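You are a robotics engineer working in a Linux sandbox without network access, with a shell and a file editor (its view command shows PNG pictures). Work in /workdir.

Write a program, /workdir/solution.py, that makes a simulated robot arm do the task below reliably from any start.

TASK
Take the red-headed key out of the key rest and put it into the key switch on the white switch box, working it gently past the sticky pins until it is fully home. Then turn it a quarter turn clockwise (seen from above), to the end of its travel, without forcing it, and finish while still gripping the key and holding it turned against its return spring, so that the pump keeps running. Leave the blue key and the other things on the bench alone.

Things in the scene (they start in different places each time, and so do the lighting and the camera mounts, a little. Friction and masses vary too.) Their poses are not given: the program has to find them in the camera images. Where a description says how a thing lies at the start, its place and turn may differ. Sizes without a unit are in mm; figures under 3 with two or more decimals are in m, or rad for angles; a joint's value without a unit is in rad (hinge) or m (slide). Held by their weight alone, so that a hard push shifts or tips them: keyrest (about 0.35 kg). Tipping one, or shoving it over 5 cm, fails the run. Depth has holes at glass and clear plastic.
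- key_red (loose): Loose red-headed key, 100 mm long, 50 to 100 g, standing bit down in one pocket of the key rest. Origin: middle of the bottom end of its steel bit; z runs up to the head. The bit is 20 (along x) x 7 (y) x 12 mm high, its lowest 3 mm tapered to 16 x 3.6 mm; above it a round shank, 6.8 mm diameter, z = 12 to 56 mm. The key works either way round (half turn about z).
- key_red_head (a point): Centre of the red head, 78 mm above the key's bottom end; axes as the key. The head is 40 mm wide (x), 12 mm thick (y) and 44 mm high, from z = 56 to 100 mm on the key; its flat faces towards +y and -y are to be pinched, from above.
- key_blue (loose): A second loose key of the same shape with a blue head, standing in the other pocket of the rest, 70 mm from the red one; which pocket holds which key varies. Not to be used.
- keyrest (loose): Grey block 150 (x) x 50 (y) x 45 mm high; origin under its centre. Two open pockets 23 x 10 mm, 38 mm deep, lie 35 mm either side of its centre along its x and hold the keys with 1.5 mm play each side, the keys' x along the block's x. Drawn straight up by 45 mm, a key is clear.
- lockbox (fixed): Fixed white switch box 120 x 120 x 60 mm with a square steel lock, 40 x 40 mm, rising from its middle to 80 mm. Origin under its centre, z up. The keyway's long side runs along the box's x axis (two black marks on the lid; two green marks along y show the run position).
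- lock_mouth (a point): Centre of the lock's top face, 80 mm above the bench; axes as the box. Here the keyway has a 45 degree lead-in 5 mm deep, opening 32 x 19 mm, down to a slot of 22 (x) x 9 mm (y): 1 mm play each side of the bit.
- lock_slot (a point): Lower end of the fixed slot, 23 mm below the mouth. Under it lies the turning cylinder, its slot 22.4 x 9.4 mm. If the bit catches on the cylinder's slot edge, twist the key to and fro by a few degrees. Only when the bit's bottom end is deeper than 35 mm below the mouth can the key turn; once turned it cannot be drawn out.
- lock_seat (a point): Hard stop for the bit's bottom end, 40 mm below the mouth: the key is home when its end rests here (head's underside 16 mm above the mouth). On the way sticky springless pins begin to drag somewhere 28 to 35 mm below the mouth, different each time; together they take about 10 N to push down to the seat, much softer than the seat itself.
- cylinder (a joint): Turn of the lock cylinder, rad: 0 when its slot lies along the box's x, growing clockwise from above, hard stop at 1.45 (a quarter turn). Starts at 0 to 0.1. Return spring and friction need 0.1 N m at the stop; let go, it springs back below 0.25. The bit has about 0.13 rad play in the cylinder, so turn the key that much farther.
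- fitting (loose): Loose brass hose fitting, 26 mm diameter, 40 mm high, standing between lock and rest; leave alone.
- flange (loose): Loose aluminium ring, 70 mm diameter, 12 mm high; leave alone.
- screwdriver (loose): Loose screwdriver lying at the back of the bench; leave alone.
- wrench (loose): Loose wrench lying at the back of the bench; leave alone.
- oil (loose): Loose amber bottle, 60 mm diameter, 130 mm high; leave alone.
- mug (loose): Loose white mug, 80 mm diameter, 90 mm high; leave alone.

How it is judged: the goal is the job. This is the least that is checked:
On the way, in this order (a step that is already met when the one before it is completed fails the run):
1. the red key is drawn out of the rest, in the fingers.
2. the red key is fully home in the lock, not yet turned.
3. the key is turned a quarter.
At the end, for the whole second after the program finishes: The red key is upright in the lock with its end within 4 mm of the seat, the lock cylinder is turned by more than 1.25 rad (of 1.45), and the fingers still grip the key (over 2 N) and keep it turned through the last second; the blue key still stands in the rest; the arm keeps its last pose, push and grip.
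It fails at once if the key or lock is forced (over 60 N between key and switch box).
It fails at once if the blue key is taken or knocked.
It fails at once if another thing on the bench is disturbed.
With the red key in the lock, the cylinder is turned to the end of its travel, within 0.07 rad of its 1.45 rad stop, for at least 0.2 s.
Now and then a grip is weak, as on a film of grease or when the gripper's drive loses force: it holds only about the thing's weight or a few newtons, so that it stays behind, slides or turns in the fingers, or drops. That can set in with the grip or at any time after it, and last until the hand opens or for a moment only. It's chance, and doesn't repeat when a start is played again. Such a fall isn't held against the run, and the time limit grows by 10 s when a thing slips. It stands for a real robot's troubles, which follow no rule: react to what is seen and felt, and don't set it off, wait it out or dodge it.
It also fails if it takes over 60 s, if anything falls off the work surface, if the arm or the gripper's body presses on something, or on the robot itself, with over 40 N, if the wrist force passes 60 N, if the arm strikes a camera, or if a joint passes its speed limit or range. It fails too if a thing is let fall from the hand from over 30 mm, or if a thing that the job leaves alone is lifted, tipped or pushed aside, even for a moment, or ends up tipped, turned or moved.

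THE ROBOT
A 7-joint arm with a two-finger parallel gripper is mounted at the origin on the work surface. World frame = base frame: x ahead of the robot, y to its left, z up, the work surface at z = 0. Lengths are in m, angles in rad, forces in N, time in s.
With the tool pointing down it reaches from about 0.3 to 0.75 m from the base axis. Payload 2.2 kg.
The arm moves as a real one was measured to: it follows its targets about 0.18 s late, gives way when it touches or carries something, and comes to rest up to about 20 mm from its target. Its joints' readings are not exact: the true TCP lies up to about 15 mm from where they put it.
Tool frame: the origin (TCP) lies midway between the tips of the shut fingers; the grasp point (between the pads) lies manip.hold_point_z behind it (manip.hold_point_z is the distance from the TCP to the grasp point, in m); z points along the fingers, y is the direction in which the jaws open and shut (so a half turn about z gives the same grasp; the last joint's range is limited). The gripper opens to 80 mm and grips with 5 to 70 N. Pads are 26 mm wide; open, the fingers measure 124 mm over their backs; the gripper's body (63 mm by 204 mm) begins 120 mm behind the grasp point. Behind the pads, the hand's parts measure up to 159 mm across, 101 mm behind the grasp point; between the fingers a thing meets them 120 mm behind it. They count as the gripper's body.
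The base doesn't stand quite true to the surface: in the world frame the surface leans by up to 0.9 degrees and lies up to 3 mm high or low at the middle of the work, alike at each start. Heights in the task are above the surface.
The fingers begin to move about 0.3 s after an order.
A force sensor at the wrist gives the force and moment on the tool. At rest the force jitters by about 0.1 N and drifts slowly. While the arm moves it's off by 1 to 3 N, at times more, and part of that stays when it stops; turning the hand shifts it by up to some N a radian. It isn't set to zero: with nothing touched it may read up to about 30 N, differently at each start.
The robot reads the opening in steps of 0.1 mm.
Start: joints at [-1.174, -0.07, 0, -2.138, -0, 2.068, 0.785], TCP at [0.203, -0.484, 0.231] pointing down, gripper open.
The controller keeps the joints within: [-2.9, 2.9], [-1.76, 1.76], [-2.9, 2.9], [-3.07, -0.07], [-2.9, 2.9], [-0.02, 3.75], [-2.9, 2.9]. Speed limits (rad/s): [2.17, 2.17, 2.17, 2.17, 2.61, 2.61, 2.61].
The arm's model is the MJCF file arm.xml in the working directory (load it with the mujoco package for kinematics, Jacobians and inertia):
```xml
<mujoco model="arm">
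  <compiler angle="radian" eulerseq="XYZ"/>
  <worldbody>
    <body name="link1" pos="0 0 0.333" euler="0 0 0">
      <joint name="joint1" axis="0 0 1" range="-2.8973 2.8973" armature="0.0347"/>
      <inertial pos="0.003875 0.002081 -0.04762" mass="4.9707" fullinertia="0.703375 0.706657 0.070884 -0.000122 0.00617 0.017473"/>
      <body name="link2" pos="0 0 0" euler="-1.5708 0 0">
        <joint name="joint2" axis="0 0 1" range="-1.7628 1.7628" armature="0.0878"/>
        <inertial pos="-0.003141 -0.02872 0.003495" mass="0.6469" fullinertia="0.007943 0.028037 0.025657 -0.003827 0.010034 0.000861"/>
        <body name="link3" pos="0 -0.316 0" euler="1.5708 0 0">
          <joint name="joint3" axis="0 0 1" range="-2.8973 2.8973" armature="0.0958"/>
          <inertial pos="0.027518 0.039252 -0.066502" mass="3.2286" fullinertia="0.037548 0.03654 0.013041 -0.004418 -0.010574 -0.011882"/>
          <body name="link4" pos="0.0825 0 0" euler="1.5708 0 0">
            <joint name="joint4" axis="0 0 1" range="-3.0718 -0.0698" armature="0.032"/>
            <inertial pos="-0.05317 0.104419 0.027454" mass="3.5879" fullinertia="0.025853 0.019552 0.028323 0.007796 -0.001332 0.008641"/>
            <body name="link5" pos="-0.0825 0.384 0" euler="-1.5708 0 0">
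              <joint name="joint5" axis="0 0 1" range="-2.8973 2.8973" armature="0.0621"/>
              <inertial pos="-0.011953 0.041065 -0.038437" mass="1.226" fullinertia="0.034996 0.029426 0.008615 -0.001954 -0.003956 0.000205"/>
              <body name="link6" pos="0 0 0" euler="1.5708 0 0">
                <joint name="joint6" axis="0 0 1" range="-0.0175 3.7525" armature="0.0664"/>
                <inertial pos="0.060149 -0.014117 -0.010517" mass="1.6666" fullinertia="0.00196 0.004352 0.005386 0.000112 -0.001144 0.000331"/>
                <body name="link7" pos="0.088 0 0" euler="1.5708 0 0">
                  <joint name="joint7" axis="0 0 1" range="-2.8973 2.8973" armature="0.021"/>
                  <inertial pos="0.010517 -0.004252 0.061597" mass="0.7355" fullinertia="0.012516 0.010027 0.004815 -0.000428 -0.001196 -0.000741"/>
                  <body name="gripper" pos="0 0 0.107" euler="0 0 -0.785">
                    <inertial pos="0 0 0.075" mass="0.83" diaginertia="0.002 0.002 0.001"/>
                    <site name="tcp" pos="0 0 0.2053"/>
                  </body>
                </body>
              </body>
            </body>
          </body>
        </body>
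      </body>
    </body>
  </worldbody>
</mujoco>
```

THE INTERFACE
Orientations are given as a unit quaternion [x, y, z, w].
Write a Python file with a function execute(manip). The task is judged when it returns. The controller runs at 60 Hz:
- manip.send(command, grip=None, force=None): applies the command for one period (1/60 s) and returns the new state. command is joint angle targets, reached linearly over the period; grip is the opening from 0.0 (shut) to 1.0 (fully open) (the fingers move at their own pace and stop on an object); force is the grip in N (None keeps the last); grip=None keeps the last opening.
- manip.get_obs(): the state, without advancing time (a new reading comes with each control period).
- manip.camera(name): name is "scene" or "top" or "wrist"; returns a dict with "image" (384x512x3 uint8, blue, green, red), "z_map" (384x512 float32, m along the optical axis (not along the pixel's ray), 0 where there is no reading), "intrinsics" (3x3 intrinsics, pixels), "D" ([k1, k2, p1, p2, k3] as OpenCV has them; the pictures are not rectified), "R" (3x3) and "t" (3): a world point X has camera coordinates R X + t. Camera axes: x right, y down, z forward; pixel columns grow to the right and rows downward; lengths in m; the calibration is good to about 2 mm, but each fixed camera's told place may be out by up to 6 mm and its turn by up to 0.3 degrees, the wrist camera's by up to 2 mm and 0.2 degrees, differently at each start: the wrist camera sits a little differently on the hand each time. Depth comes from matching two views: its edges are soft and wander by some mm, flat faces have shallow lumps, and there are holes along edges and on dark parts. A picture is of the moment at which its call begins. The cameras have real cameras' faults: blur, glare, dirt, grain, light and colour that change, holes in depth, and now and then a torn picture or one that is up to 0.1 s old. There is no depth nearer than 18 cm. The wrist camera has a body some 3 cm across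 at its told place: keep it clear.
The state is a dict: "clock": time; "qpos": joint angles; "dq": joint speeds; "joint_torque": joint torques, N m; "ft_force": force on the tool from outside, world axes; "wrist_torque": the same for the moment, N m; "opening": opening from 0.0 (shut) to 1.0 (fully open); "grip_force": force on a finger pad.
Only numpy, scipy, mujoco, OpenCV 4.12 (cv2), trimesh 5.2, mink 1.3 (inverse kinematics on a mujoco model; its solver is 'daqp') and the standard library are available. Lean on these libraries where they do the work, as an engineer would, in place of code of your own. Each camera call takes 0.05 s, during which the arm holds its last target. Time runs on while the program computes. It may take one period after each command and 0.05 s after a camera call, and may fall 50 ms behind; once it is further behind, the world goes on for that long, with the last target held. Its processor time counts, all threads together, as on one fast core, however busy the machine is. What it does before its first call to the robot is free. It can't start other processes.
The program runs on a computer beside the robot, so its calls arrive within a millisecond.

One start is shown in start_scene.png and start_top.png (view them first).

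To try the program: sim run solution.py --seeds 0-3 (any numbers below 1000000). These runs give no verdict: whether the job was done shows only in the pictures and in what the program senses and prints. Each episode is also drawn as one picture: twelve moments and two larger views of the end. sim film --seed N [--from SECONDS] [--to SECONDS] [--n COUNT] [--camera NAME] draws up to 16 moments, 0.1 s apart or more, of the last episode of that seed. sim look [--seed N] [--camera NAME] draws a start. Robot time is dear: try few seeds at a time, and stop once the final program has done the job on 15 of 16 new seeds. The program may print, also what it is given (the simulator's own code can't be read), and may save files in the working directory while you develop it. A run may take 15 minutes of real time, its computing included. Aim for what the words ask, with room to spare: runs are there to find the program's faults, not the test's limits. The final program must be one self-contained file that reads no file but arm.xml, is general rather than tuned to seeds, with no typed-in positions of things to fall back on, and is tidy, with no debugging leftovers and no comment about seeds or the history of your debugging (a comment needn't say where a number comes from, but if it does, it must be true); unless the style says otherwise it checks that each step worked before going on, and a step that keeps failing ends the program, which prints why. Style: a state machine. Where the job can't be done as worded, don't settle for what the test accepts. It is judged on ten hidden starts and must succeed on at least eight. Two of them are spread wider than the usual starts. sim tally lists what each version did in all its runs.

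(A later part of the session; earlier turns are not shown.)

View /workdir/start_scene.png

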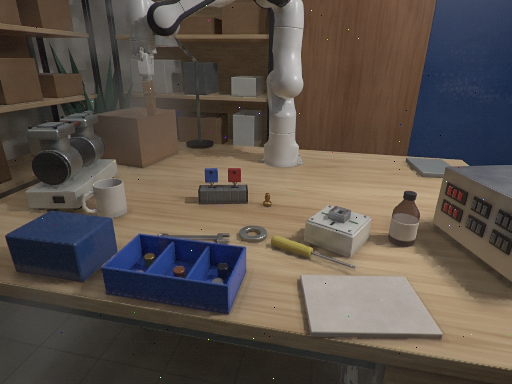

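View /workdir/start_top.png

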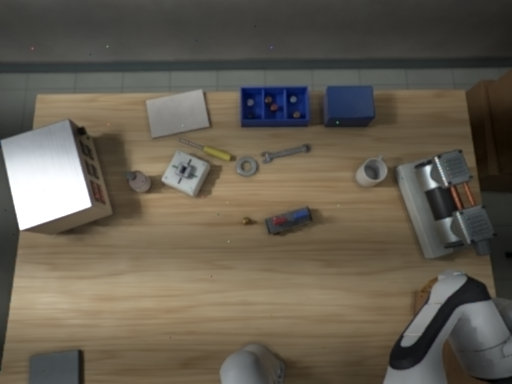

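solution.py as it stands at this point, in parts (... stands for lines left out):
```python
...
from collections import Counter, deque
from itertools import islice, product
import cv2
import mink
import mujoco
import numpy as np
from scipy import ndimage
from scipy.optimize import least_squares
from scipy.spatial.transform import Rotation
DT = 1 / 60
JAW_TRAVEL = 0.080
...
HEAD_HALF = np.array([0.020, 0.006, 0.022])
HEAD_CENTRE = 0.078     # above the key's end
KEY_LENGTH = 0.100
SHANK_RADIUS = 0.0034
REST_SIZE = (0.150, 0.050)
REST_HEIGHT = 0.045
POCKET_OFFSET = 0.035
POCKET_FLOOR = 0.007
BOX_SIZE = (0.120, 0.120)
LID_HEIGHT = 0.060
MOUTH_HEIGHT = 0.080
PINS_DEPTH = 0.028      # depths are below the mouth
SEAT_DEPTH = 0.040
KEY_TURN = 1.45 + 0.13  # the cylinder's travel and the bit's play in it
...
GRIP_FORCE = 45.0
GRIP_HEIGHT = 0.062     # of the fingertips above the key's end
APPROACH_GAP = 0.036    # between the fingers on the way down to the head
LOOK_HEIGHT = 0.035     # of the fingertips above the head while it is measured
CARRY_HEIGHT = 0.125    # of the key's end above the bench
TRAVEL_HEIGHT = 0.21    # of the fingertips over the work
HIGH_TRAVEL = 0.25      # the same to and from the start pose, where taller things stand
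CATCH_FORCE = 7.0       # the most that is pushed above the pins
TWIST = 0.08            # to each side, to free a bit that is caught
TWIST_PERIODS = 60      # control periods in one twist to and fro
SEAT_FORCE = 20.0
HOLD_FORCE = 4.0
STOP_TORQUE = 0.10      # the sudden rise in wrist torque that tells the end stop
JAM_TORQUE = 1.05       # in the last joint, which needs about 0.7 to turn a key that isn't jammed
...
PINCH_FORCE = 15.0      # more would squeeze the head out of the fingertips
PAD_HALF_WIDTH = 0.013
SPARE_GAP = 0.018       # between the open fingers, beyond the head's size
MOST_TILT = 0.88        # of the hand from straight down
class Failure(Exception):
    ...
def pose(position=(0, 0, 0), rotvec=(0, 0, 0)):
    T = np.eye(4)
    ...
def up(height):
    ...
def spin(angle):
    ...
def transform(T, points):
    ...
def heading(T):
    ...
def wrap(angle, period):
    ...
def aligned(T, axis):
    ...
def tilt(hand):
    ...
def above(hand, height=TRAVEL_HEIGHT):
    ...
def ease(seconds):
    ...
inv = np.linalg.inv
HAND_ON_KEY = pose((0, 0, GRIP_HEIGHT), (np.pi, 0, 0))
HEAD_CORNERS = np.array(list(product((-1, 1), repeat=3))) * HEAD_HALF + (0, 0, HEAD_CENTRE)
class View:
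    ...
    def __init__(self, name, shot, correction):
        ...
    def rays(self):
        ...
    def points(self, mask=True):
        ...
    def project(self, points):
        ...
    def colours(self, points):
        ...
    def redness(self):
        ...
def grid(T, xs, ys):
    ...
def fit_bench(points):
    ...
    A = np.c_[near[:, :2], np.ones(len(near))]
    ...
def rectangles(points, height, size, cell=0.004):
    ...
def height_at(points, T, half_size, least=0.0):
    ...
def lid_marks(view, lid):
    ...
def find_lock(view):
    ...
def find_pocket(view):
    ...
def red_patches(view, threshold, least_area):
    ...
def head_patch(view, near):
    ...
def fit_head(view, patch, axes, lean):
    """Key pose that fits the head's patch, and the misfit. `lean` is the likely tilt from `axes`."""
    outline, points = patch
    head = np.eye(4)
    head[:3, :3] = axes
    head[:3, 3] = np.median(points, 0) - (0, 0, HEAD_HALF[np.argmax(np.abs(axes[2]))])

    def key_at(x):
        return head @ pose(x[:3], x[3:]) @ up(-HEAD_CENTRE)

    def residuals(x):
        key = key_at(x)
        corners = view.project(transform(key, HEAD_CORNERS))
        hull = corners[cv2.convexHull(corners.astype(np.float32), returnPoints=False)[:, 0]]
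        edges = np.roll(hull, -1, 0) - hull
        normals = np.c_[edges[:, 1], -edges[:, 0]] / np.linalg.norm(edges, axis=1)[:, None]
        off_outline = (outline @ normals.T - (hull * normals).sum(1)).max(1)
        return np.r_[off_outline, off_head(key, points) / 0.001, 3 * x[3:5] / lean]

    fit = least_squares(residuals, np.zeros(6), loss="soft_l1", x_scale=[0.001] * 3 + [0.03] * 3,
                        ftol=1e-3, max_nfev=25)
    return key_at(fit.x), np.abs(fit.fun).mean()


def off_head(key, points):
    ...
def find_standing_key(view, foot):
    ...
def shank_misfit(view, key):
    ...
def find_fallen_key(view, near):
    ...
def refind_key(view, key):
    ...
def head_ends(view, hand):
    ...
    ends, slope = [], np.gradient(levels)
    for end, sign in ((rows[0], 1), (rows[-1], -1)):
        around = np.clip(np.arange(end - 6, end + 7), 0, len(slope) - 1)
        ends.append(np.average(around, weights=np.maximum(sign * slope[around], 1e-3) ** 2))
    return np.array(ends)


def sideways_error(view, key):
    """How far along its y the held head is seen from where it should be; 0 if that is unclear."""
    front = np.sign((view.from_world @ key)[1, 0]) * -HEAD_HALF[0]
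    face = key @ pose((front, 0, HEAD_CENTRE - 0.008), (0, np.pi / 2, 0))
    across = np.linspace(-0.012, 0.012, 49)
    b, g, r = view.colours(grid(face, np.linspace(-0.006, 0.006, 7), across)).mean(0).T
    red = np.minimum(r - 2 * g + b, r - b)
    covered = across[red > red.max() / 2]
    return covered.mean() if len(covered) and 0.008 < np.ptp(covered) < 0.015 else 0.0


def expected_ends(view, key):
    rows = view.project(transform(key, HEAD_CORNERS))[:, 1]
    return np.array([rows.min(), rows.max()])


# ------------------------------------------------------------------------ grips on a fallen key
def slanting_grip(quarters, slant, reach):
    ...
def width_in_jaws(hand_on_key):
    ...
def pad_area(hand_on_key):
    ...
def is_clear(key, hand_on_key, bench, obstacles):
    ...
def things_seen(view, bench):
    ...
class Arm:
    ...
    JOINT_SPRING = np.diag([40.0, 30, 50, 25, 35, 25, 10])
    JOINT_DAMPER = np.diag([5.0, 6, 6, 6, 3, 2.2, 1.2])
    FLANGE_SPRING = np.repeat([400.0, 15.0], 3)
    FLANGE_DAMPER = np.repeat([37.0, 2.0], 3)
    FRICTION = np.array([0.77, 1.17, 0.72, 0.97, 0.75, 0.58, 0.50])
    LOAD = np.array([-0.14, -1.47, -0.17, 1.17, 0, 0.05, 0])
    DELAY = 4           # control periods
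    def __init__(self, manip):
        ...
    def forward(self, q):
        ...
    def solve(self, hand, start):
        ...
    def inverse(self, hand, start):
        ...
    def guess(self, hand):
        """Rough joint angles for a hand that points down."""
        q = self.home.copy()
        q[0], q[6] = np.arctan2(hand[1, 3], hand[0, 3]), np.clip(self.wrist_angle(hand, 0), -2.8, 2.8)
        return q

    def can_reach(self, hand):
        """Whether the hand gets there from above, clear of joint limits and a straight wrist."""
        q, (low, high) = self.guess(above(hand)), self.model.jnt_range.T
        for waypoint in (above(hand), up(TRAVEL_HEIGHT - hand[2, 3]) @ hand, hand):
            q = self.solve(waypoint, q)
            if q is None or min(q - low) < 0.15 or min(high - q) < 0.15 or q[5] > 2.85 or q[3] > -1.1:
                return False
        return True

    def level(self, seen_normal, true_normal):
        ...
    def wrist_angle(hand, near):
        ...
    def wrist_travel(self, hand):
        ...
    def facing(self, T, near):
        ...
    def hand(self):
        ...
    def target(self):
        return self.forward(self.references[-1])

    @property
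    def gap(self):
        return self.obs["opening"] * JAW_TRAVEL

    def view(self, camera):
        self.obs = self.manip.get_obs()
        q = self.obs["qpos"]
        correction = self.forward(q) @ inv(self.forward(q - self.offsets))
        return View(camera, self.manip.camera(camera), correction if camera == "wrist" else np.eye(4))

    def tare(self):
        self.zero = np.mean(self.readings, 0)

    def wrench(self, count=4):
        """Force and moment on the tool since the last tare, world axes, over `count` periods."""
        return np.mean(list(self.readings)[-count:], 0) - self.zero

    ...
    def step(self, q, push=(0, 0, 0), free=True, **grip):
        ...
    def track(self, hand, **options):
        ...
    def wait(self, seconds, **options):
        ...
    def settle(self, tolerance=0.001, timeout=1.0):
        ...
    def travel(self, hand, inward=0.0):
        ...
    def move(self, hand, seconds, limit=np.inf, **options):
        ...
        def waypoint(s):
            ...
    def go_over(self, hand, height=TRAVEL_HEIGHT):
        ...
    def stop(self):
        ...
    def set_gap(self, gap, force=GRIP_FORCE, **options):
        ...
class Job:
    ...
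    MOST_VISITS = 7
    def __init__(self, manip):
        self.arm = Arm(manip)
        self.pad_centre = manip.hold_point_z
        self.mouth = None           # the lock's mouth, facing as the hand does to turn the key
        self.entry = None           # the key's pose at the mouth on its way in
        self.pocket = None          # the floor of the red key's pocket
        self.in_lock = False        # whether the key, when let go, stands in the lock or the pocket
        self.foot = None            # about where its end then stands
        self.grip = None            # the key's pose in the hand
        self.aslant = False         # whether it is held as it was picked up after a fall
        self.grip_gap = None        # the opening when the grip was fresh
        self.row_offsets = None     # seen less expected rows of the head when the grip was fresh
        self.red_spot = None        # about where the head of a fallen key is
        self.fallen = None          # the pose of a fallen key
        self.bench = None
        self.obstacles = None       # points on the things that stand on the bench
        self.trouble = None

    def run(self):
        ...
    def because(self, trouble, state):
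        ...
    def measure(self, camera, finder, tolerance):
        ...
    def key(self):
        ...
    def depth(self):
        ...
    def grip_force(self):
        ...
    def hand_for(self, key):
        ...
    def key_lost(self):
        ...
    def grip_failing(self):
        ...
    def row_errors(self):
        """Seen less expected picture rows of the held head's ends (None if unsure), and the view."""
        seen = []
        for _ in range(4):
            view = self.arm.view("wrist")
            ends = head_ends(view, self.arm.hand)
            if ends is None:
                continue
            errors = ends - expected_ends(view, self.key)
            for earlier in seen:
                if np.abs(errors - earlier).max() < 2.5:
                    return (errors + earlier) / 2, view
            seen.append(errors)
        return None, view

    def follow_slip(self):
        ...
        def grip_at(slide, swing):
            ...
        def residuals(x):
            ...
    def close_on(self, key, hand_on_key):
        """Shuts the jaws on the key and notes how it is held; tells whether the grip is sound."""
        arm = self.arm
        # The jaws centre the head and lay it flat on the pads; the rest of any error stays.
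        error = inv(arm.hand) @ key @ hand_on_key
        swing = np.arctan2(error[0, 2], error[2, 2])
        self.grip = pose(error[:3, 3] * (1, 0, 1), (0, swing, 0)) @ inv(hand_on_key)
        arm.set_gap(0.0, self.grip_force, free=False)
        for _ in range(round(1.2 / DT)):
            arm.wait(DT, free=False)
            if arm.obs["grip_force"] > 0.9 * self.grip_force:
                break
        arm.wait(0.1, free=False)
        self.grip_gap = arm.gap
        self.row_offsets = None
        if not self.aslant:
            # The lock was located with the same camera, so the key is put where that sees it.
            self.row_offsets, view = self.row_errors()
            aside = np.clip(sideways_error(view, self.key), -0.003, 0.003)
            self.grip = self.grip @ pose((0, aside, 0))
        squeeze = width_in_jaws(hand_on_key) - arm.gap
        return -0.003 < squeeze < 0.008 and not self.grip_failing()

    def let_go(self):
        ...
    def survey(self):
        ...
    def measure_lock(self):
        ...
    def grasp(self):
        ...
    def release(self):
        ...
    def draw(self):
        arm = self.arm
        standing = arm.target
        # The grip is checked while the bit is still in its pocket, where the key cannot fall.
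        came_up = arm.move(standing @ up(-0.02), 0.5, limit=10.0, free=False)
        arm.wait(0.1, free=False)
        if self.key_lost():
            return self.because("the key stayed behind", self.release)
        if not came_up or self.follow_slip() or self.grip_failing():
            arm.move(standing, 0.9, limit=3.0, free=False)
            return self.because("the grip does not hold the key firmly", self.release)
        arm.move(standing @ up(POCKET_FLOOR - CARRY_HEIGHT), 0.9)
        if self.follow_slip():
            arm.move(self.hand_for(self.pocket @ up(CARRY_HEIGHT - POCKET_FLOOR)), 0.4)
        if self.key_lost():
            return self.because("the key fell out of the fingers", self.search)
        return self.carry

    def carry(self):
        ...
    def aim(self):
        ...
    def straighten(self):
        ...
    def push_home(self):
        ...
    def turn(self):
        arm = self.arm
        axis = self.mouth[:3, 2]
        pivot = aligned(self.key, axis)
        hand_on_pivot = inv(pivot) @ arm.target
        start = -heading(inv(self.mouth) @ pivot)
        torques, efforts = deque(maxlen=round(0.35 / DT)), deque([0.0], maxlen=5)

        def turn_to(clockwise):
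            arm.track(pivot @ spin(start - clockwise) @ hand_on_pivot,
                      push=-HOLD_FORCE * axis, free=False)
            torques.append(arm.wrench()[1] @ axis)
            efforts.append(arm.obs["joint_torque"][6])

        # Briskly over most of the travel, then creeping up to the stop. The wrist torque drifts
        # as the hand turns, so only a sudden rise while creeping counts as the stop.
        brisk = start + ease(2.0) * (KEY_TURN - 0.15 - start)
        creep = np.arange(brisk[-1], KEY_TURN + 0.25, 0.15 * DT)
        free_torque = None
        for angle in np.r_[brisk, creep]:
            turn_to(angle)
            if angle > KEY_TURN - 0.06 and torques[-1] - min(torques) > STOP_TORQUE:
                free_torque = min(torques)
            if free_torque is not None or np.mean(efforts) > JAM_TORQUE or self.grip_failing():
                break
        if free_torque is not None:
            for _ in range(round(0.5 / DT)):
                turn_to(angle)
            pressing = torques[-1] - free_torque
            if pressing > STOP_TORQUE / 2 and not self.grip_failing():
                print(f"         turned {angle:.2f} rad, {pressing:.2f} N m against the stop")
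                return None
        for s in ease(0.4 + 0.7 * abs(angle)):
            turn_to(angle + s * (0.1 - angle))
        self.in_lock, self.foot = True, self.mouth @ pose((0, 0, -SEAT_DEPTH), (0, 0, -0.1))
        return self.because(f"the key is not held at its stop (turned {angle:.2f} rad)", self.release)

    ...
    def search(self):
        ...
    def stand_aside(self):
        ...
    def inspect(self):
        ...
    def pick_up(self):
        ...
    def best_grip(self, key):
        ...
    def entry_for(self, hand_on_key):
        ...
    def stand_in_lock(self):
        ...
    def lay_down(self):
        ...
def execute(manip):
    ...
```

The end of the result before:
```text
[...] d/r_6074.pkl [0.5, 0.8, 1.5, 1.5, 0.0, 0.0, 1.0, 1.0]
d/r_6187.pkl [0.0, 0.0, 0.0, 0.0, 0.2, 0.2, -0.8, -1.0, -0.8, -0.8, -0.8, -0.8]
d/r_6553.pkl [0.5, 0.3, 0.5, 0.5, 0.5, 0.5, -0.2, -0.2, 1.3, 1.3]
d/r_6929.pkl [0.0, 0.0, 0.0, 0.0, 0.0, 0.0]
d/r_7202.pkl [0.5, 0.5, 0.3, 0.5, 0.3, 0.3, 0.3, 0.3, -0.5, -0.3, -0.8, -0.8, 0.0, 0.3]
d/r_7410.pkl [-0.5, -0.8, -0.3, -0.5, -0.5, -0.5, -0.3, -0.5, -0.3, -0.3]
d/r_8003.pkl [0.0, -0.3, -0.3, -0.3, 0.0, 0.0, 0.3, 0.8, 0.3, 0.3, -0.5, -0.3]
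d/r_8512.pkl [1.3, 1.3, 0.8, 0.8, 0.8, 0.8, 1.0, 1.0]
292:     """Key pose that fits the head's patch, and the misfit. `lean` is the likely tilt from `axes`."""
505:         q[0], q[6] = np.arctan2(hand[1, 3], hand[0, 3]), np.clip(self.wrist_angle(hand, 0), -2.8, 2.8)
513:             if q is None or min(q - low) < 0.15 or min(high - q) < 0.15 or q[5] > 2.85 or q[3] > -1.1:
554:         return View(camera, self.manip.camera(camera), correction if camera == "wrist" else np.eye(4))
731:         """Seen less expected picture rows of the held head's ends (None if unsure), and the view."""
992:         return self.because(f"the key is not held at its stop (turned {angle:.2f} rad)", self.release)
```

```bash
cd /workdir; python - <<'E'
s=open('solution.py').read()
def R(a,b,n=1):
    global s
    assert s.count(a)==n,(s.count(a),a)
    s=s.replace(a,b)
def between(a,b,new):
    global s
    i=s.index(a);j=s.index(b,i) if b else len(s);s=s[:i]+new+s[j:]
between("def sideways_error","def expected_ends","")
between("        self.row_offsets = None\n        if not self.aslant","        squeeze =",'        self.row_offsets = None if self.aslant else self.row_errors()[0]\n')
R('''"""Key pose that fits the head's patch, and the misfit. `lean` is the likely tilt from `axes`."""''','''"""Key pose that fits the head's patch, and the misfit; it tilts about `lean` from `axes`."""''')
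R('''        q[0], q[6] = np.arctan2(hand[1, 3], hand[0, 3]), np.clip(self.wrist_angle(hand, 0), -2.8, 2.8)
''','''        q[0] = np.arctan2(hand[1, 3], hand[0, 3])
        q[6] = np.clip(self.wrist_angle(hand, 0), -2.8, 2.8)
''')
R('''clear of joint limits and a straight wrist."""''','''clear of limits, elbow and wrist still bent."""''')
R("q is None or min(q - low) < 0.15 or min(high - q) < 0.15 or q[5] > 2.85 or q[3] > -1.1","q is None or np.minimum(q - low, high - q).min() < 0.15 or q[3] > -1.1 or q[5] > 2.85")
between("    def view(self","    def tare",'''    def view(self, camera):
        """A picture. The wrist camera's told pose is corrected for the joints' offsets."""
        self.obs = self.manip.get_obs()
        told = self.forward(self.obs["qpos"] - self.offsets)
        correction = self.hand @ inv(told) if camera == "wrist" else np.eye(4)
        return View(camera, self.manip.camera(camera), correction)

''')
R('''"""Seen less expected picture rows of the held head's ends (None if unsure), and the view."""''','''"""Seen less expected rows of the held head's ends (None if unsure), and the view."""''')
R('''f"the key is not held at its stop (turned {angle:.2f} rad)"''','''f"the key is not held at its stop ({angle:.2f} rad)"''')
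R('''        # The grip is checked while the bit is still in its pocket, where the key cannot fall.
''','''        # The key is seen to come up with the fingers before its bit leaves the pocket.
''')
open('solution.py','w').write(s)
E
awk 'length>100{print FNR": "$0}' solution.py; sed -n '1,/^class Job/p' solution.py
```

```bash
cd /workdir; sim run solution.py --seeds 100-107 | grep -vE '^ +[0-9.]+ s  (survey|measure_lock|carry|aim|push_home|turn|draw|grasp)$|printed:'
```

```text
503:             if q is None or np.minimum(q - low, high - q).min() < 0.15 or q[3] > -1.1 or q[5] > 2.85:
"""Take the red key from its rest, push it home in the key switch, turn it and hold it turned.

The top camera finds the switch box and the key rest, the wrist camera measures the lock and the
key from close by, and the wrist force sensor guides the push and the turn. `Job` is the state
machine. Poses are 4x4 matrices in the arm's base frame; lengths are in m, angles in rad.
"""
from collections import Counter, deque
from itertools import islice, product

import cv2
import mink
import mujoco
import numpy as np
from scipy import ndimage
from scipy.optimize import least_squares
from scipy.spatial.transform import Rotation

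DT = 1 / 60
JAW_TRAVEL = 0.080

# The things, from the task's description.
HEAD_HALF = np.array([0.020, 0.006, 0.022])
HEAD_CENTRE = 0.078     # above the key's end
KEY_LENGTH = 0.100
SHANK_RADIUS = 0.0034
REST_SIZE = (0.150, 0.050)
REST_HEIGHT = 0.045
POCKET_OFFSET = 0.035
POCKET_FLOOR = 0.007
BOX_SIZE = (0.120, 0.120)
LID_HEIGHT = 0.060
MOUTH_HEIGHT = 0.080
PINS_DEPTH = 0.028      # depths are below the mouth
SEAT_DEPTH = 0.040
KEY_TURN = 1.45 + 0.13  # the cylinder's travel and the bit's play in it

# How the job is done.
GRIP_FORCE = 45.0
GRIP_HEIGHT = 0.062     # of the fingertips above the key's end
APPROACH_GAP = 0.036    # between the fingers on the way down to the head
LOOK_HEIGHT = 0.035     # of the fingertips above the head while it is measured
CARRY_HEIGHT = 0.125    # of the key's end above the bench
TRAVEL_HEIGHT = 0.21    # of the fingertips over the work
HIGH_TRAVEL = 0.25      # the same to and from the start pose, where taller things stand
CATCH_FORCE = 7.0       # the most that is pushed above the pins
TWIST = 0.08            # to each side, to free a bit that is caught
TWIST_PERIODS = 60      # control periods in one twist to and fro
SEAT_FORCE = 20.0
HOLD_FORCE = 4.0
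STOP_TORQUE = 0.10      # the sudden rise in wrist torque that tells the end stop
JAM_TORQUE = 1.05       # in the last joint, which needs about 0.7 to turn a key that isn't jammed

# How a fallen key is picked up.
PINCH_FORCE = 15.0      # more would squeeze the head out of the fingertips
PAD_HALF_WIDTH = 0.013
SPARE_GAP = 0.018       # between the open fingers, beyond the head's size
MOST_TILT = 0.88        # of the hand from straight down


class Failure(Exception):
    """The job cannot go on."""


# ---------------------------------------------------------------------------------- geometry

def pose(position=(0, 0, 0), rotvec=(0, 0, 0)):
    T = np.eye(4)
    T[:3, :3] = cv2.Rodrigues(np.asarray(rotvec, float))[0]
    T[:3, 3] = position
    return T


def up(height):
    return pose((0, 0, height))


def spin(angle):
    return pose(rotvec=(0, 0, angle))


def transform(T, points):
    return points @ T[:3, :3].T + T[:3, 3]


def heading(T):
    return np.arctan2(T[1, 0], T[0, 0])


def wrap(angle, period):
    return (angle + period / 2) % period - period / 2


def aligned(T, axis):
    """T, tilted about its origin so that its z lies along the axis."""
    tilted = T.copy()
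    tilted[:3, :3] = Rotation.align_vectors([axis], [T[:3, 2]])[0].as_matrix() @ T[:3, :3]
    return tilted


def tilt(hand):
    """Angle between the fingers and straight down."""
    return np.arccos(np.clip(-hand[2, 2], -1, 1))


def above(hand, height=TRAVEL_HEIGHT):
    """The hand pointing straight down at this height over the same place."""
    return up(height - hand[2, 3]) @ aligned(hand, (0, 0, -1))


def ease(seconds):
    """Minimum-jerk progress from 0 to 1, one value for each control period."""
    t = np.linspace(0, 1, int(seconds / DT) + 2)[1:]
    return t ** 3 * (10 - 15 * t + 6 * t ** 2)


inv = np.linalg.inv
HAND_ON_KEY = pose((0, 0, GRIP_HEIGHT), (np.pi, 0, 0))
HEAD_CORNERS = np.array(list(product((-1, 1), repeat=3))) * HEAD_HALF + (0, 0, HEAD_CENTRE)


# ------------------------------------------------------------------------------------ vision

class View:
    """One picture with its depth and its camera's geometry."""

    _rays = {}

    def __init__(self, name, shot, correction):
        self.name, self.image, self.depth = name, shot["image"], shot["z_map"]
        self.K, self.D = shot["intrinsics"], shot["D"]
        self.from_world = np.eye(4)
        self.from_world[:3, :3], self.from_world[:3, 3] = shot["R"], shot["t"]
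        self.from_world = self.from_world @ inv(correction)

    def rays(self):
        if self.name not in self._rays:
            rows, cols = np.indices(self.depth.shape, dtype=np.float32)
            pixels = np.stack([cols, rows], -1).reshape(-1, 1, 2)
            xy = cv2.undistortPoints(pixels, self.K, self.D).reshape(*rows.shape, 2)
            self._rays[self.name] = np.dstack([xy, np.ones_like(rows)])
        return self._rays[self.name]

    def points(self, mask=True):
        """World points of the pixels in the mask that have depth."""
        mask = mask & (self.depth > 0)
        return transform(inv(self.from_world), self.rays()[mask] * self.depth[mask][:, None])

    def project(self, points):
        local = transform(self.from_world, points.reshape(-1, 3))
        pixels = cv2.projectPoints(local, np.zeros(3), np.zeros(3), self.K, self.D)[0]
        return pixels.reshape(*points.shape[:-1], 2)

    def colours(self, points):
        """The picture's colours at a 2-D grid of world points."""
        pixels = self.project(points).astype(np.float32)
        return cv2.remap(self.image, pixels, None, cv2.INTER_LINEAR).astype(float)

    def redness(self):
        """Redness as a share of the light and in grey levels; near zero on wood and fingers."""
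        b, g, r = cv2.split(cv2.GaussianBlur(self.image.astype(np.float32), (0, 0), 0.7))
        levels = np.minimum(r - 2 * g + b, r - b)
        return levels / (r + 15), levels


def grid(T, xs, ys):
    """World points of a grid in T's xy plane, indexed [x, y]."""
    x, y = np.meshgrid(xs, ys, indexing="ij")
    return transform(T, np.dstack([x, y, np.zeros_like(x)]))


def fit_bench(points):
    """A frame whose xy plane is the bench top, or None."""
    near = points[(np.abs(points[:, 2]) < 0.035) & (np.hypot(*points[:, :2].T) < 0.8)][::11]
    if len(near) < 300:
        return None
    A = np.c_[near[:, :2], np.ones(len(near))]
    plane = np.array([0, 0, np.median(near[:, 2])])
    for band in (0.015, 0.008, 0.004, 0.003):
        inliers = np.abs(A @ plane - near[:, 2]) < band
        plane = np.linalg.lstsq(A[inliers], near[inliers, 2], rcond=None)[0]
    return aligned(up(plane[2]), (-plane[0], -plane[1], 1))


def rectangles(points, height, size, cell=0.004):
    """Poses, best first, of the level patches at this height that have about this size."""
    xy = points[np.abs(points[:, 2] - height) < 0.008, :2]
    if len(xy) < 50:
        return []
    cells = tuple(((xy - xy.min(0)) / cell).astype(int).T + 3)
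    raster = np.zeros((cells[0].max() + 4, cells[1].max() + 4), bool)
    raster[cells] = True
    square = np.ones((3, 3), bool)
    raster = ndimage.binary_fill_holes(ndimage.binary_closing(raster, square))
    labels = ndimage.label(ndimage.binary_opening(raster, square))[0][cells]
    found = []
    for label in np.unique(labels[labels > 0]):
        centre, sides, degrees = cv2.minAreaRect(xy[labels == label].astype(np.float32))
        yaw = np.radians(degrees) + (np.pi / 2 if sides[0] < sides[1] else 0)
        misfit = np.abs(np.sort(sides)[::-1] - size).max()
        if misfit < 0.018:
            found.append((misfit, pose((*centre, 0), (0, 0, yaw))))
    return [T for _, T in sorted(found, key=lambda item: item[0])]


def height_at(points, T, half_size, least=0.0):
    """Median height of the points over a rectangle around T that are higher than `least`."""
    local = transform(inv(T), points)
    inside = (np.abs(local[:, :2]) < half_size).all(1) & (local[:, 2] > least)
    return np.median(local[inside, 2]) if inside.sum() >= 5 else 0.0


def lid_marks(view, lid):
    """Sideways offset and greenness of each of the four marks on the lid, anticlockwise."""
    along, across = np.linspace(0.033, 0.045, 13), np.linspace(-0.012, 0.012, 49)
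    offsets, greenness = [], []
    for quarter in range(4):
        profile = view.colours(grid(lid @ spin(quarter * np.pi / 2), along, across)).mean(0)
        dark = ndimage.black_tophat(np.log(profile[:, 2] + 10), 25)
        weights = np.maximum(dark - dark.max() / 2, 0) + 1e-9
        b, g, r = np.average(profile, 0, weights)
        offsets.append(np.average(across, weights=weights))
        greenness.append(g - (b + r) / 2)
    return np.array(offsets), np.array(greenness), along.mean()


def find_lock(view):
    """Pose of the lock's mouth, x along the keyway, or None."""
    points = view.points()
    bench = fit_bench(points)
    if bench is None:
        return None
    points = transform(inv(bench), points)
    points = points[points[:, 2] > 0.04]
    for box in rectangles(points, LID_HEIGHT, BOX_SIZE):
        lid_height = height_at(points, box, 0.05)
        if abs(height_at(points, box, 0.018) - MOUTH_HEIGHT) > 0.010:
            continue
        lid = bench @ box @ up(lid_height)
        for _ in range(2):
            offsets, greenness, radius = lid_marks(view, lid)
            shift = ((offsets[3] - offsets[1]) / 2, (offsets[0] - offsets[2]) / 2, 0)
            lid = lid @ pose(shift, (0, 0, offsets.mean() / radius))
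        if greenness[::2].sum() > greenness[1::2].sum():
            lid = lid @ spin(np.pi / 2)
        return lid @ up(MOUTH_HEIGHT - LID_HEIGHT)
    return None


def find_pocket(view):
    """Pose of the floor of the pocket that holds the redder of the rest's two keys, or None."""
    points = view.points()
    bench = fit_bench(points)
    if bench is None:
        return None
    points = transform(inv(bench), points)
    points = points[points[:, 2] > 0.03]
    for rest in rectangles(points, REST_HEIGHT, REST_SIZE):
        pockets = [rest @ pose((x, 0, POCKET_FLOOR)) for x in (-POCKET_OFFSET, POCKET_OFFSET)]
        if min(height_at(points, pocket, 0.018, 0.075) for pocket in pockets) == 0:
            continue
        xs, ys = np.linspace(-0.015, 0.015, 11), np.linspace(-0.006, 0.006, 5)
        tops = [view.colours(grid(bench @ pocket @ up(KEY_LENGTH), xs, ys)) for pocket in pockets]
        return bench @ pockets[np.argmax([(top[..., 2] - top[..., 0]).mean() for top in tops])]
    return None


def red_patches(view, threshold, least_area):
    """Mask and middle world point of each red patch, the largest first."""
    labels = ndimage.label(view.redness()[0] > threshold)[0]
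    areas = np.bincount(labels.ravel())
    for label in np.argsort(-areas[1:]) + 1:
        if areas[label] < least_area:
            return
        points = view.points(labels == label)
        if len(points) > least_area / 2:
            yield labels == label, np.median(points, 0)


def head_patch(view, near):
    """Outline pixels and surface points of the red head near a world point, or None."""
    for mask, middle in red_patches(view, 0.2, 120):
        if np.linalg.norm(middle - near) < 0.045:
            contours = cv2.findContours(mask.astype(np.uint8), cv2.RETR_EXTERNAL,
                                        cv2.CHAIN_APPROX_NONE)[0]
            outline = max(contours, key=len)[::2, 0].astype(float)
            points = view.points(ndimage.binary_erosion(mask, iterations=3))
            return (outline, points[::len(points) // 100 + 1]) if len(points) >= 20 else None
    return None


def fit_head(view, patch, axes, lean):
    """Key pose that fits the head's patch, and the misfit; it tilts about `lean` from `axes`."""
    outline, points = patch
    head = np.eye(4)
    head[:3, :3] = axes
    head[:3, 3] = np.median(points, 0) - (0, 0, HEAD_HALF[np.argmax(np.abs(axes[2]))])

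    def key_at(x):
        return head @ pose(x[:3], x[3:]) @ up(-HEAD_CENTRE)

    def residuals(x):
        key = key_at(x)
        corners = view.project(transform(key, HEAD_CORNERS))
        hull = corners[cv2.convexHull(corners.astype(np.float32), returnPoints=False)[:, 0]]
        edges = np.roll(hull, -1, 0) - hull
        normals = np.c_[edges[:, 1], -edges[:, 0]] / np.linalg.norm(edges, axis=1)[:, None]
        off_outline = (outline @ normals.T - (hull * normals).sum(1)).max(1)
        return np.r_[off_outline, off_head(key, points) / 0.001, 3 * x[3:5] / lean]

    fit = least_squares(residuals, np.zeros(6), loss="soft_l1", x_scale=[0.001] * 3 + [0.03] * 3,
                        ftol=1e-3, max_nfev=25)
    return key_at(fit.x), np.abs(fit.fun).mean()


def off_head(key, points):
    """How far the points lie outside the key's head."""
    return (np.abs(transform(inv(key), points) - (0, 0, HEAD_CENTRE)) - HEAD_HALF).max(1)


def find_standing_key(view, foot):
    """Pose of the red key standing in a hole with its end about at `foot`, or None."""
    patch = head_patch(view, (foot @ up(KEY_LENGTH))[:3, 3])
    bench = fit_bench(view.points())
    if patch is None or bench is None:
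        return None
    key, misfit = fit_head(view, patch, aligned(foot, bench[:3, 2])[:3, :3], 0.02)
    return key if misfit < 2.0 else None


def shank_misfit(view, key):
    """From 0 to 1: how badly the depth map agrees with where the key's shank would be."""
    shank = transform(key, np.outer(np.linspace(0.004, 0.05, 24), (0, 0, 1)))
    cols, rows = view.project(shank).T
    seen = ndimage.map_coordinates(view.depth, (rows, cols), order=0)
    expected = transform(view.from_world, shank)[:, 2] - SHANK_RADIUS
    hidden = seen < expected - 0.007
    return np.where(hidden, 0.5, np.minimum(np.abs(seen - expected) / 0.007, 1)).mean()


def find_fallen_key(view, near):
    """Pose of the red key lying or leaning anyhow with its head near a world point, or None."""
    patch = head_patch(view, near)
    if patch is None:
        return None
    points = patch[1] - patch[1].mean(0)
    plane = np.linalg.svd(points, full_matrices=False)[2]
    yaw = np.radians(cv2.minAreaRect((points @ plane[:2].T).astype(np.float32))[2])
    side = np.array([np.cos(yaw), np.sin(yaw)]) @ plane[:2]
    sides = (side, np.cross(plane[2], side), plane[2])
    keys = []
    for x, z in ((0, 1), (1, 0), (2, 0), (2, 1), (0, 2), (1, 2)):
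        axes = np.c_[sides[x], np.cross(sides[z], sides[x]), sides[z]]
        key, misfit = fit_head(view, patch, axes, 1.0)
        for way in (key, key @ pose((0, 0, 2 * HEAD_CENTRE), (np.pi, 0, 0))):
            keys.append((misfit + 3 * shank_misfit(view, way), way))
    misfit, key = min(keys, key=lambda item: item[0])
    return key if misfit < 4.0 else None


def refind_key(view, key):
    """Pose of the red key that lies about at this pose, or None."""
    patch = head_patch(view, (key @ up(HEAD_CENTRE))[:3, 3])
    if patch is None:
        return None
    key, misfit = fit_head(view, patch, key[:3, :3], 0.01)
    return key if misfit < 2.0 else None


def head_ends(view, hand):
    """First and last picture row of the red head between the fingers, or None."""
    column, tip_row = view.project(hand[:3, 3]).round().astype(int)
    share, levels = (np.median(red[:, column - 4:column + 5], 1) for red in view.redness())
    rows = np.flatnonzero(ndimage.binary_opening(share > 0.11, np.ones(5)))
    rows = rows[rows > tip_row - 70]
    if len(rows) < 20:
        return None
    ends, slope = [], np.gradient(levels)
    for end, sign in ((rows[0], 1), (rows[-1], -1)):
        around = np.clip(np.arange(end - 6, end + 7), 0, len(slope) - 1)
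        ends.append(np.average(around, weights=np.maximum(sign * slope[around], 1e-3) ** 2))
    return np.array(ends)


def expected_ends(view, key):
    rows = view.project(transform(key, HEAD_CORNERS))[:, 1]
    return np.array([rows.min(), rows.max()])


# ------------------------------------------------------------------------ grips on a fallen key

def slanting_grip(quarters, slant, reach):
    """The hand's pose on the key: on the head's flat faces for even `quarters`, else on its sides.

    The fingers slant from the key's axis about the jaws' axis, and reach past the head's centre.
    """
    return (up(HEAD_CENTRE) @ spin(quarters * np.pi / 2) @ pose(rotvec=(0, np.pi + slant, 0))
            @ up(reach))


def width_in_jaws(hand_on_key):
    return 2 * np.abs(hand_on_key[:3, 1]) @ HEAD_HALF


def pad_area(hand_on_key):
    """Area of the head that a pad covers."""
    inside = (np.indices((12, 8, 12)).reshape(3, -1).T + 0.5) / (6, 4, 6) - 1
    x, _, z = transform(inv(hand_on_key) @ up(HEAD_CENTRE), inside * HEAD_HALF).T
    share = np.mean((np.abs(x) < PAD_HALF_WIDTH) & (z < 0))
    return share * np.prod(2 * HEAD_HALF) / width_in_jaws(hand_on_key)


def is_clear(key, hand_on_key, bench, obstacles):
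    """Whether the hand, open around the key, stays off the bench and the obstacle points."""
    hand, half_gap = key @ hand_on_key, (width_in_jaws(hand_on_key) + SPARE_GAP) / 2
    tips = np.array(list(product((-PAD_HALF_WIDTH, PAD_HALF_WIDTH), (-half_gap, half_gap), (0,))))
    if transform(inv(bench) @ hand, tips)[:, 2].min() < 0.002:
        return False
    x, y, z = transform(inv(hand), obstacles).T
    fingers = (z < 0.002) & (np.abs(x) < 0.017) & (np.abs(y) < half_gap + 0.008 - 0.25 * z)
    body = (z < -0.11) & (x > -0.05) & (x < 0.10) & (np.abs(y) < 0.115)
    return np.count_nonzero((fingers | body) & (z > -0.35)) < 4


def things_seen(view, bench):
    """World points of whatever stands on the bench."""
    points = view.points((view.depth > 0.21) & (np.indices(view.depth.shape).sum(0) % 2 == 0))
    height = transform(inv(bench), points)[:, 2]
    return points[(height > 0.009) & (height < 0.3) & (np.hypot(*points[:, :2].T) < 0.9)]


# --------------------------------------------------------------------------------------- arm

class Arm:
    """Makes the soft arm follow a reference by adding the torques that it lacks to its targets.

    The springs, dampers, friction, load and delay below were fitted to logged free motion.
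    """

    JOINT_SPRING = np.diag([40.0, 30, 50, 25, 35, 25, 10])
    JOINT_DAMPER = np.diag([5.0, 6, 6, 6, 3, 2.2, 1.2])
    FLANGE_SPRING = np.repeat([400.0, 15.0], 3)
    FLANGE_DAMPER = np.repeat([37.0, 2.0], 3)
    FRICTION = np.array([0.77, 1.17, 0.72, 0.97, 0.75, 0.58, 0.50])
    LOAD = np.array([-0.14, -1.47, -0.17, 1.17, 0, 0.05, 0])
    DELAY = 4           # control periods

    def __init__(self, manip):
        self.manip = manip
        self.model = mujoco.MjModel.from_xml_path("arm.xml")
        self.data = mujoco.MjData(self.model)
        self.config = mink.Configuration(self.model)
        self.reach = mink.FrameTask("tcp", "site", position_cost=1.0, orientation_cost=0.3)
        self.elbow = mink.PostureTask(self.model, cost=[0, 0, 0.1, 0, 0, 0, 0])
        self.elbow.set_target(np.zeros(7))
        self.obs = manip.get_obs()
        self.home = self.obs["qpos"]
        self.references = deque([self.home] * (self.DELAY + 1), self.DELAY + 1)
        self.integral = np.zeros(7)
        self.offsets = np.zeros(7)      # true angles less the readings
        self.readings = deque(maxlen=12)
        self.zero = np.zeros((2, 3))

    # Kinematics.

    def forward(self, q):
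        self.data.qpos[:] = q + self.offsets
        mujoco.mj_kinematics(self.model, self.data)
        T = np.eye(4)
        T[:3, :3], T[:3, 3] = self.data.site_xmat[0].reshape(3, 3), self.data.site_xpos[0]
        return T

    def solve(self, hand, start):
        """Joint readings that put the hand at the pose, or None."""
        self.config.update(start + self.offsets)
        self.reach.set_target(mink.SE3.from_matrix(hand))
        for _ in range(40):
            change = mink.solve_ik(self.config, [self.reach, self.elbow], 1.0, "daqp", 1e-6)
            size = np.abs(change).max()
            self.config.integrate_inplace(change, min(1.0, 0.3 / max(size, 1e-9)))
            if size < 2e-3:
                break
        q = self.config.q - self.offsets
        return q if np.abs(self.forward(q) - hand)[:3].max() < 0.005 else None

    def inverse(self, hand, start):
        q = self.solve(hand, start)
        if q is None:
            raise Failure(f"the hand cannot reach {hand[:3, 3].round(3)}")
        return q

    def guess(self, hand):
        """Rough joint angles for a hand that points down."""
        q = self.home.copy()
        q[0] = np.arctan2(hand[1, 3], hand[0, 3])
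        q[6] = np.clip(self.wrist_angle(hand, 0), -2.8, 2.8)
        return q

    def can_reach(self, hand):
        """Whether the hand gets there from above, clear of limits, elbow and wrist still bent."""
        q, (low, high) = self.guess(above(hand)), self.model.jnt_range.T
        for waypoint in (above(hand), up(TRAVEL_HEIGHT - hand[2, 3]) @ hand, hand):
            q = self.solve(waypoint, q)
            if q is None or np.minimum(q - low, high - q).min() < 0.15 or q[3] > -1.1 or q[5] > 2.85:
                return False
        return True

    def level(self, seen_normal, true_normal):
        """Puts the tilt with which the wrist camera sees the bench down to joints 5 and 6."""
        self.forward(self.obs["qpos"])
        tilt = np.cross(seen_normal, true_normal)
        self.offsets[4:6] += np.linalg.solve(self.data.xaxis[4:6, :2].T, tilt[:2])

    @staticmethod
    def wrist_angle(hand, near):
        """Last joint's angle for a hand that points down, in the full turn around `near`."""
        return near + wrap(np.pi / 4 + np.arctan2(hand[1, 3], hand[0, 3]) - heading(hand) - near,
                           2 * np.pi)

    def wrist_travel(self, hand):
        return abs(self.wrist_angle(hand, 0) - self.obs["qpos"][6])

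    def facing(self, T, near):
        """T or its half turn, whichever puts the last joint closer to `near`."""
        return min((T, T @ spin(np.pi)), key=lambda U: abs(self.wrist_angle(U, near) - near))

    # Senses.

    @property
    def hand(self):
        return self.forward(self.obs["qpos"])

    @property
    def target(self):
        return self.forward(self.references[-1])

    @property
    def gap(self):
        return self.obs["opening"] * JAW_TRAVEL

    def view(self, camera):
        """A picture. The wrist camera's told pose is corrected for the joints' offsets."""
        self.obs = self.manip.get_obs()
        told = self.forward(self.obs["qpos"] - self.offsets)
        correction = self.hand @ inv(told) if camera == "wrist" else np.eye(4)
        return View(camera, self.manip.camera(camera), correction)

    def tare(self):
        self.zero = np.mean(self.readings, 0)

    def wrench(self, count=4):
        """Force and moment on the tool since the last tare, world axes, over `count` periods."""
        return np.mean(list(self.readings)[-count:], 0) - self.zero

    # Motion.

    def step(self, q, push=(0, 0, 0), free=True, **grip):
        """One period towards q. `push` is a force to exert; the integrator runs only if free."""
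        speed = (q - self.references[-1]) / DT
        acceleration = (speed - (self.references[-1] - self.references[-2]) / DT) / DT
        error = self.references[-self.DELAY] - self.obs["qpos"]
        self.references.append(q)

        self.data.qpos[:] = self.obs["qpos"]
        mujoco.mj_forward(self.model, self.data)
        flange, tip, inertial = np.zeros((6, 7)), np.zeros((3, 7)), np.zeros(7)
        mujoco.mj_jacBody(self.model, self.data, flange[:3], flange[3:], self.model.nbody - 1)
        mujoco.mj_jacSite(self.model, self.data, tip, None, 0)
        mujoco.mj_mulM(self.model, self.data, inertial, np.clip(acceleration, -6, 6) * free)
        spring = self.JOINT_SPRING + flange.T * self.FLANGE_SPRING @ flange
        damper = self.JOINT_DAMPER + flange.T * self.FLANGE_DAMPER @ flange

        if free:
            self.integral += 2.0 * DT * spring @ np.clip(error, -0.01, 0.01)
            self.integral = np.clip(self.integral, -1.5 * self.FRICTION, 1.5 * self.FRICTION)
        friction = 0.8 * self.FRICTION * np.tanh(speed / 0.01 + error / 0.003)
        torque = damper @ speed + inertial + friction + self.LOAD + self.integral + tip.T @ push
        self.obs = self.manip.send(q + np.linalg.solve(spring, torque), **grip)
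        self.readings.append((self.obs["ft_force"], self.obs["wrist_torque"]))

    def track(self, hand, **options):
        self.step(self.inverse(hand, self.references[-1]), **options)

    def wait(self, seconds, **options):
        for _ in range(round(seconds / DT)):
            self.step(self.references[-1], **options)

    def settle(self, tolerance=0.001, timeout=1.0):
        """Waits until the hand is still and close to its reference."""
        for _ in range(round(timeout / DT)):
            self.wait(DT)
            error = (inv(self.target) @ self.hand - np.eye(4))[:3] * (0.1, 0.1, 0.1, 1)
            if np.abs(error).max() < tolerance and np.abs(self.obs["dq"]).max() < 0.02:
                break

    def travel(self, hand, inward=0.0):
        """Moves in joint space between poses that point down, bowing `inward` towards the base."""
        start = self.references[-1]
        change = self.inverse(hand, self.guess(hand)) - start
        middle = self.forward(start + change / 2)
        radius = np.hypot(*middle[:2, 3])
        middle[:2, 3] *= 1 - np.clip(radius - 0.34, 0, inward) / radius
        bow = 4 * (self.inverse(middle, start + change / 2) - start - change / 2)
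        seconds = (np.hypot(change, bow / 2) / (0.7, 0.7, 0.7, 0.7, 1.0, 1.0, 1.0)).max()
        for s in ease(max(seconds, 0.5 + 0.6 * seconds)):
            self.step(start + s * change + s * (1 - s) * bow)

    def move(self, hand, seconds, limit=np.inf, **options):
        """Moves in a straight line; stops and returns False if the force passes the limit."""
        start, path = self.target, [self.references[-1]]
        change = inv(start) @ hand
        turn = Rotation.from_matrix(change[:3, :3]).as_rotvec()

        def waypoint(s):
            return start @ pose(s * change[:3, 3], s * turn)

        for s in np.arange(1, 7) / 6:
            path.append(self.inverse(waypoint(s), path[-1]))
        needed = (6 * np.abs(np.diff(path, axis=0)) / (0.45, 0.45, 0.45, 0.45, 0.8, 0.8, 0.8)).max()
        for s in ease(max(seconds, needed, np.sqrt(needed))):
            self.track(waypoint(s), **options)
            if np.linalg.norm(self.wrench()[0]) > limit:
                self.stop()
                return False
        return True

    def go_over(self, hand, height=TRAVEL_HEIGHT):
        """Rises, travels pointing down, and comes down to a pose that may be tilted."""
        self.move(above(self.target, height), 0.2)
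        self.travel(above(hand, height))
        self.move(hand, 0.3)

    def stop(self):
        """Makes the place where the arm is its reference."""
        self.references.extend([self.obs["qpos"]] * len(self.references))

    def set_gap(self, gap, force=GRIP_FORCE, **options):
        self.wait(DT, grip=gap / JAW_TRAVEL, force=force, **options)


# --------------------------------------------------------------------------------------- job

class Job:
```

```text
seed 100: ran (22.97 s)
  peaks (forces smoothed over 0.04 s; joint_speed as a share of its limit): {'wrist_N': 20.35, 'joint_speed': 0.73}
             seated 40.9 mm deep under 21 N
             turned 1.63 rad, 0.15 N m against the stop
    done: the key is home, turned and held
seed 101: ran (33.7 s)
  peaks (forces smoothed over 0.04 s; joint_speed as a share of its limit): {'wrist_N': 20.73, 'joint_speed': 0.73}
             the key has moved in the fingers
             the key is in the lock but must be gripped anew
     21.1 s  release
     26.0 s  straighten
             seated 41.1 mm deep under 18 N
             turned 1.66 rad, 0.13 N m against the stop
    done: the key is home, turned and held
seed 102: ran (20.27 s)
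  peaks (forces smoothed over 0.04 s; joint_speed as a share of its limit): {'wrist_N': 20.24, 'joint_speed': 0.72}
             seated 40.5 mm deep under 20 N
             turned 1.65 rad, 0.16 N m against the stop
    done: the key is home, turned and held
seed 103: ran (28.92 s)
  peaks (forces smoothed over 0.04 s; joint_speed as a share of its limit): {'wrist_N': 20.43, 'joint_speed': 0.7}
             the key has moved in the fingers
             the grip does not hold the key firmly
     10.5 s  release
             seated 40.8 mm deep under 20 N
             turned 1.65 rad, 0.15 N m against the stop
    done: the key is home, turned and held
seed 104: ran (21.15 s)
  peaks (forces smoothed over 0.04 s; joint_speed as a share of its limit): {'wrist_N': 20.29, 'joint_speed': 0.62}
             seated 40.8 mm deep under 21 N
             turned 1.66 rad, 0.14 N m against the stop
    done: the key is home, turned and held
seed 105: ran (21.2 s)
  peaks (forces smoothed over 0.04 s; joint_speed as a share of its limit): {'wrist_N': 20.61, 'joint_speed': 0.69}
             seated 41.4 mm deep under 21 N
             turned 1.66 rad, 0.14 N m against the stop
    done: the key is home, turned and held
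seed 106: ran (22.7 s)
  peaks (forces smoothed over 0.04 s; joint_speed as a share of its limit): {'wrist_N': 21.09, 'joint_speed': 0.74}
             seated 41.3 mm deep under 21 N
             turned 1.64 rad, 0.17 N m against the stop
    done: the key is home, turned and held
seed 107: ran (26.53 s)
  peaks (forces smoothed over 0.04 s; joint_speed as a share of its limit): {'wrist_N': 19.0, 'joint_speed': 0.74}
             the key is in the lock but must be gripped anew
     13.8 s  release
     18.6 s  straighten
             seated 40.8 mm deep under 18 N
             turned 1.65 rad, 0.16 N m against the stop
    done: the key is home, turned and held
seed 100 drawn, picture: /workdir/pics/film_48_100.png
seed 101 drawn, picture: /workdir/pics/film_48_101.png
seed 102 drawn, picture: /workdir/pics/film_48_102.png
seed 103 drawn, picture: /workdir/pics/film_48_103.png
seed 104 drawn, picture: /workdir/pics/film_48_104.png
seed 105 drawn, picture: /workdir/pics/film_48_105.png
seed 106 drawn, picture: /workdir/pics/film_48_106.png
seed 107 drawn, picture: /workdir/pics/film_48_107.png
8 run
```

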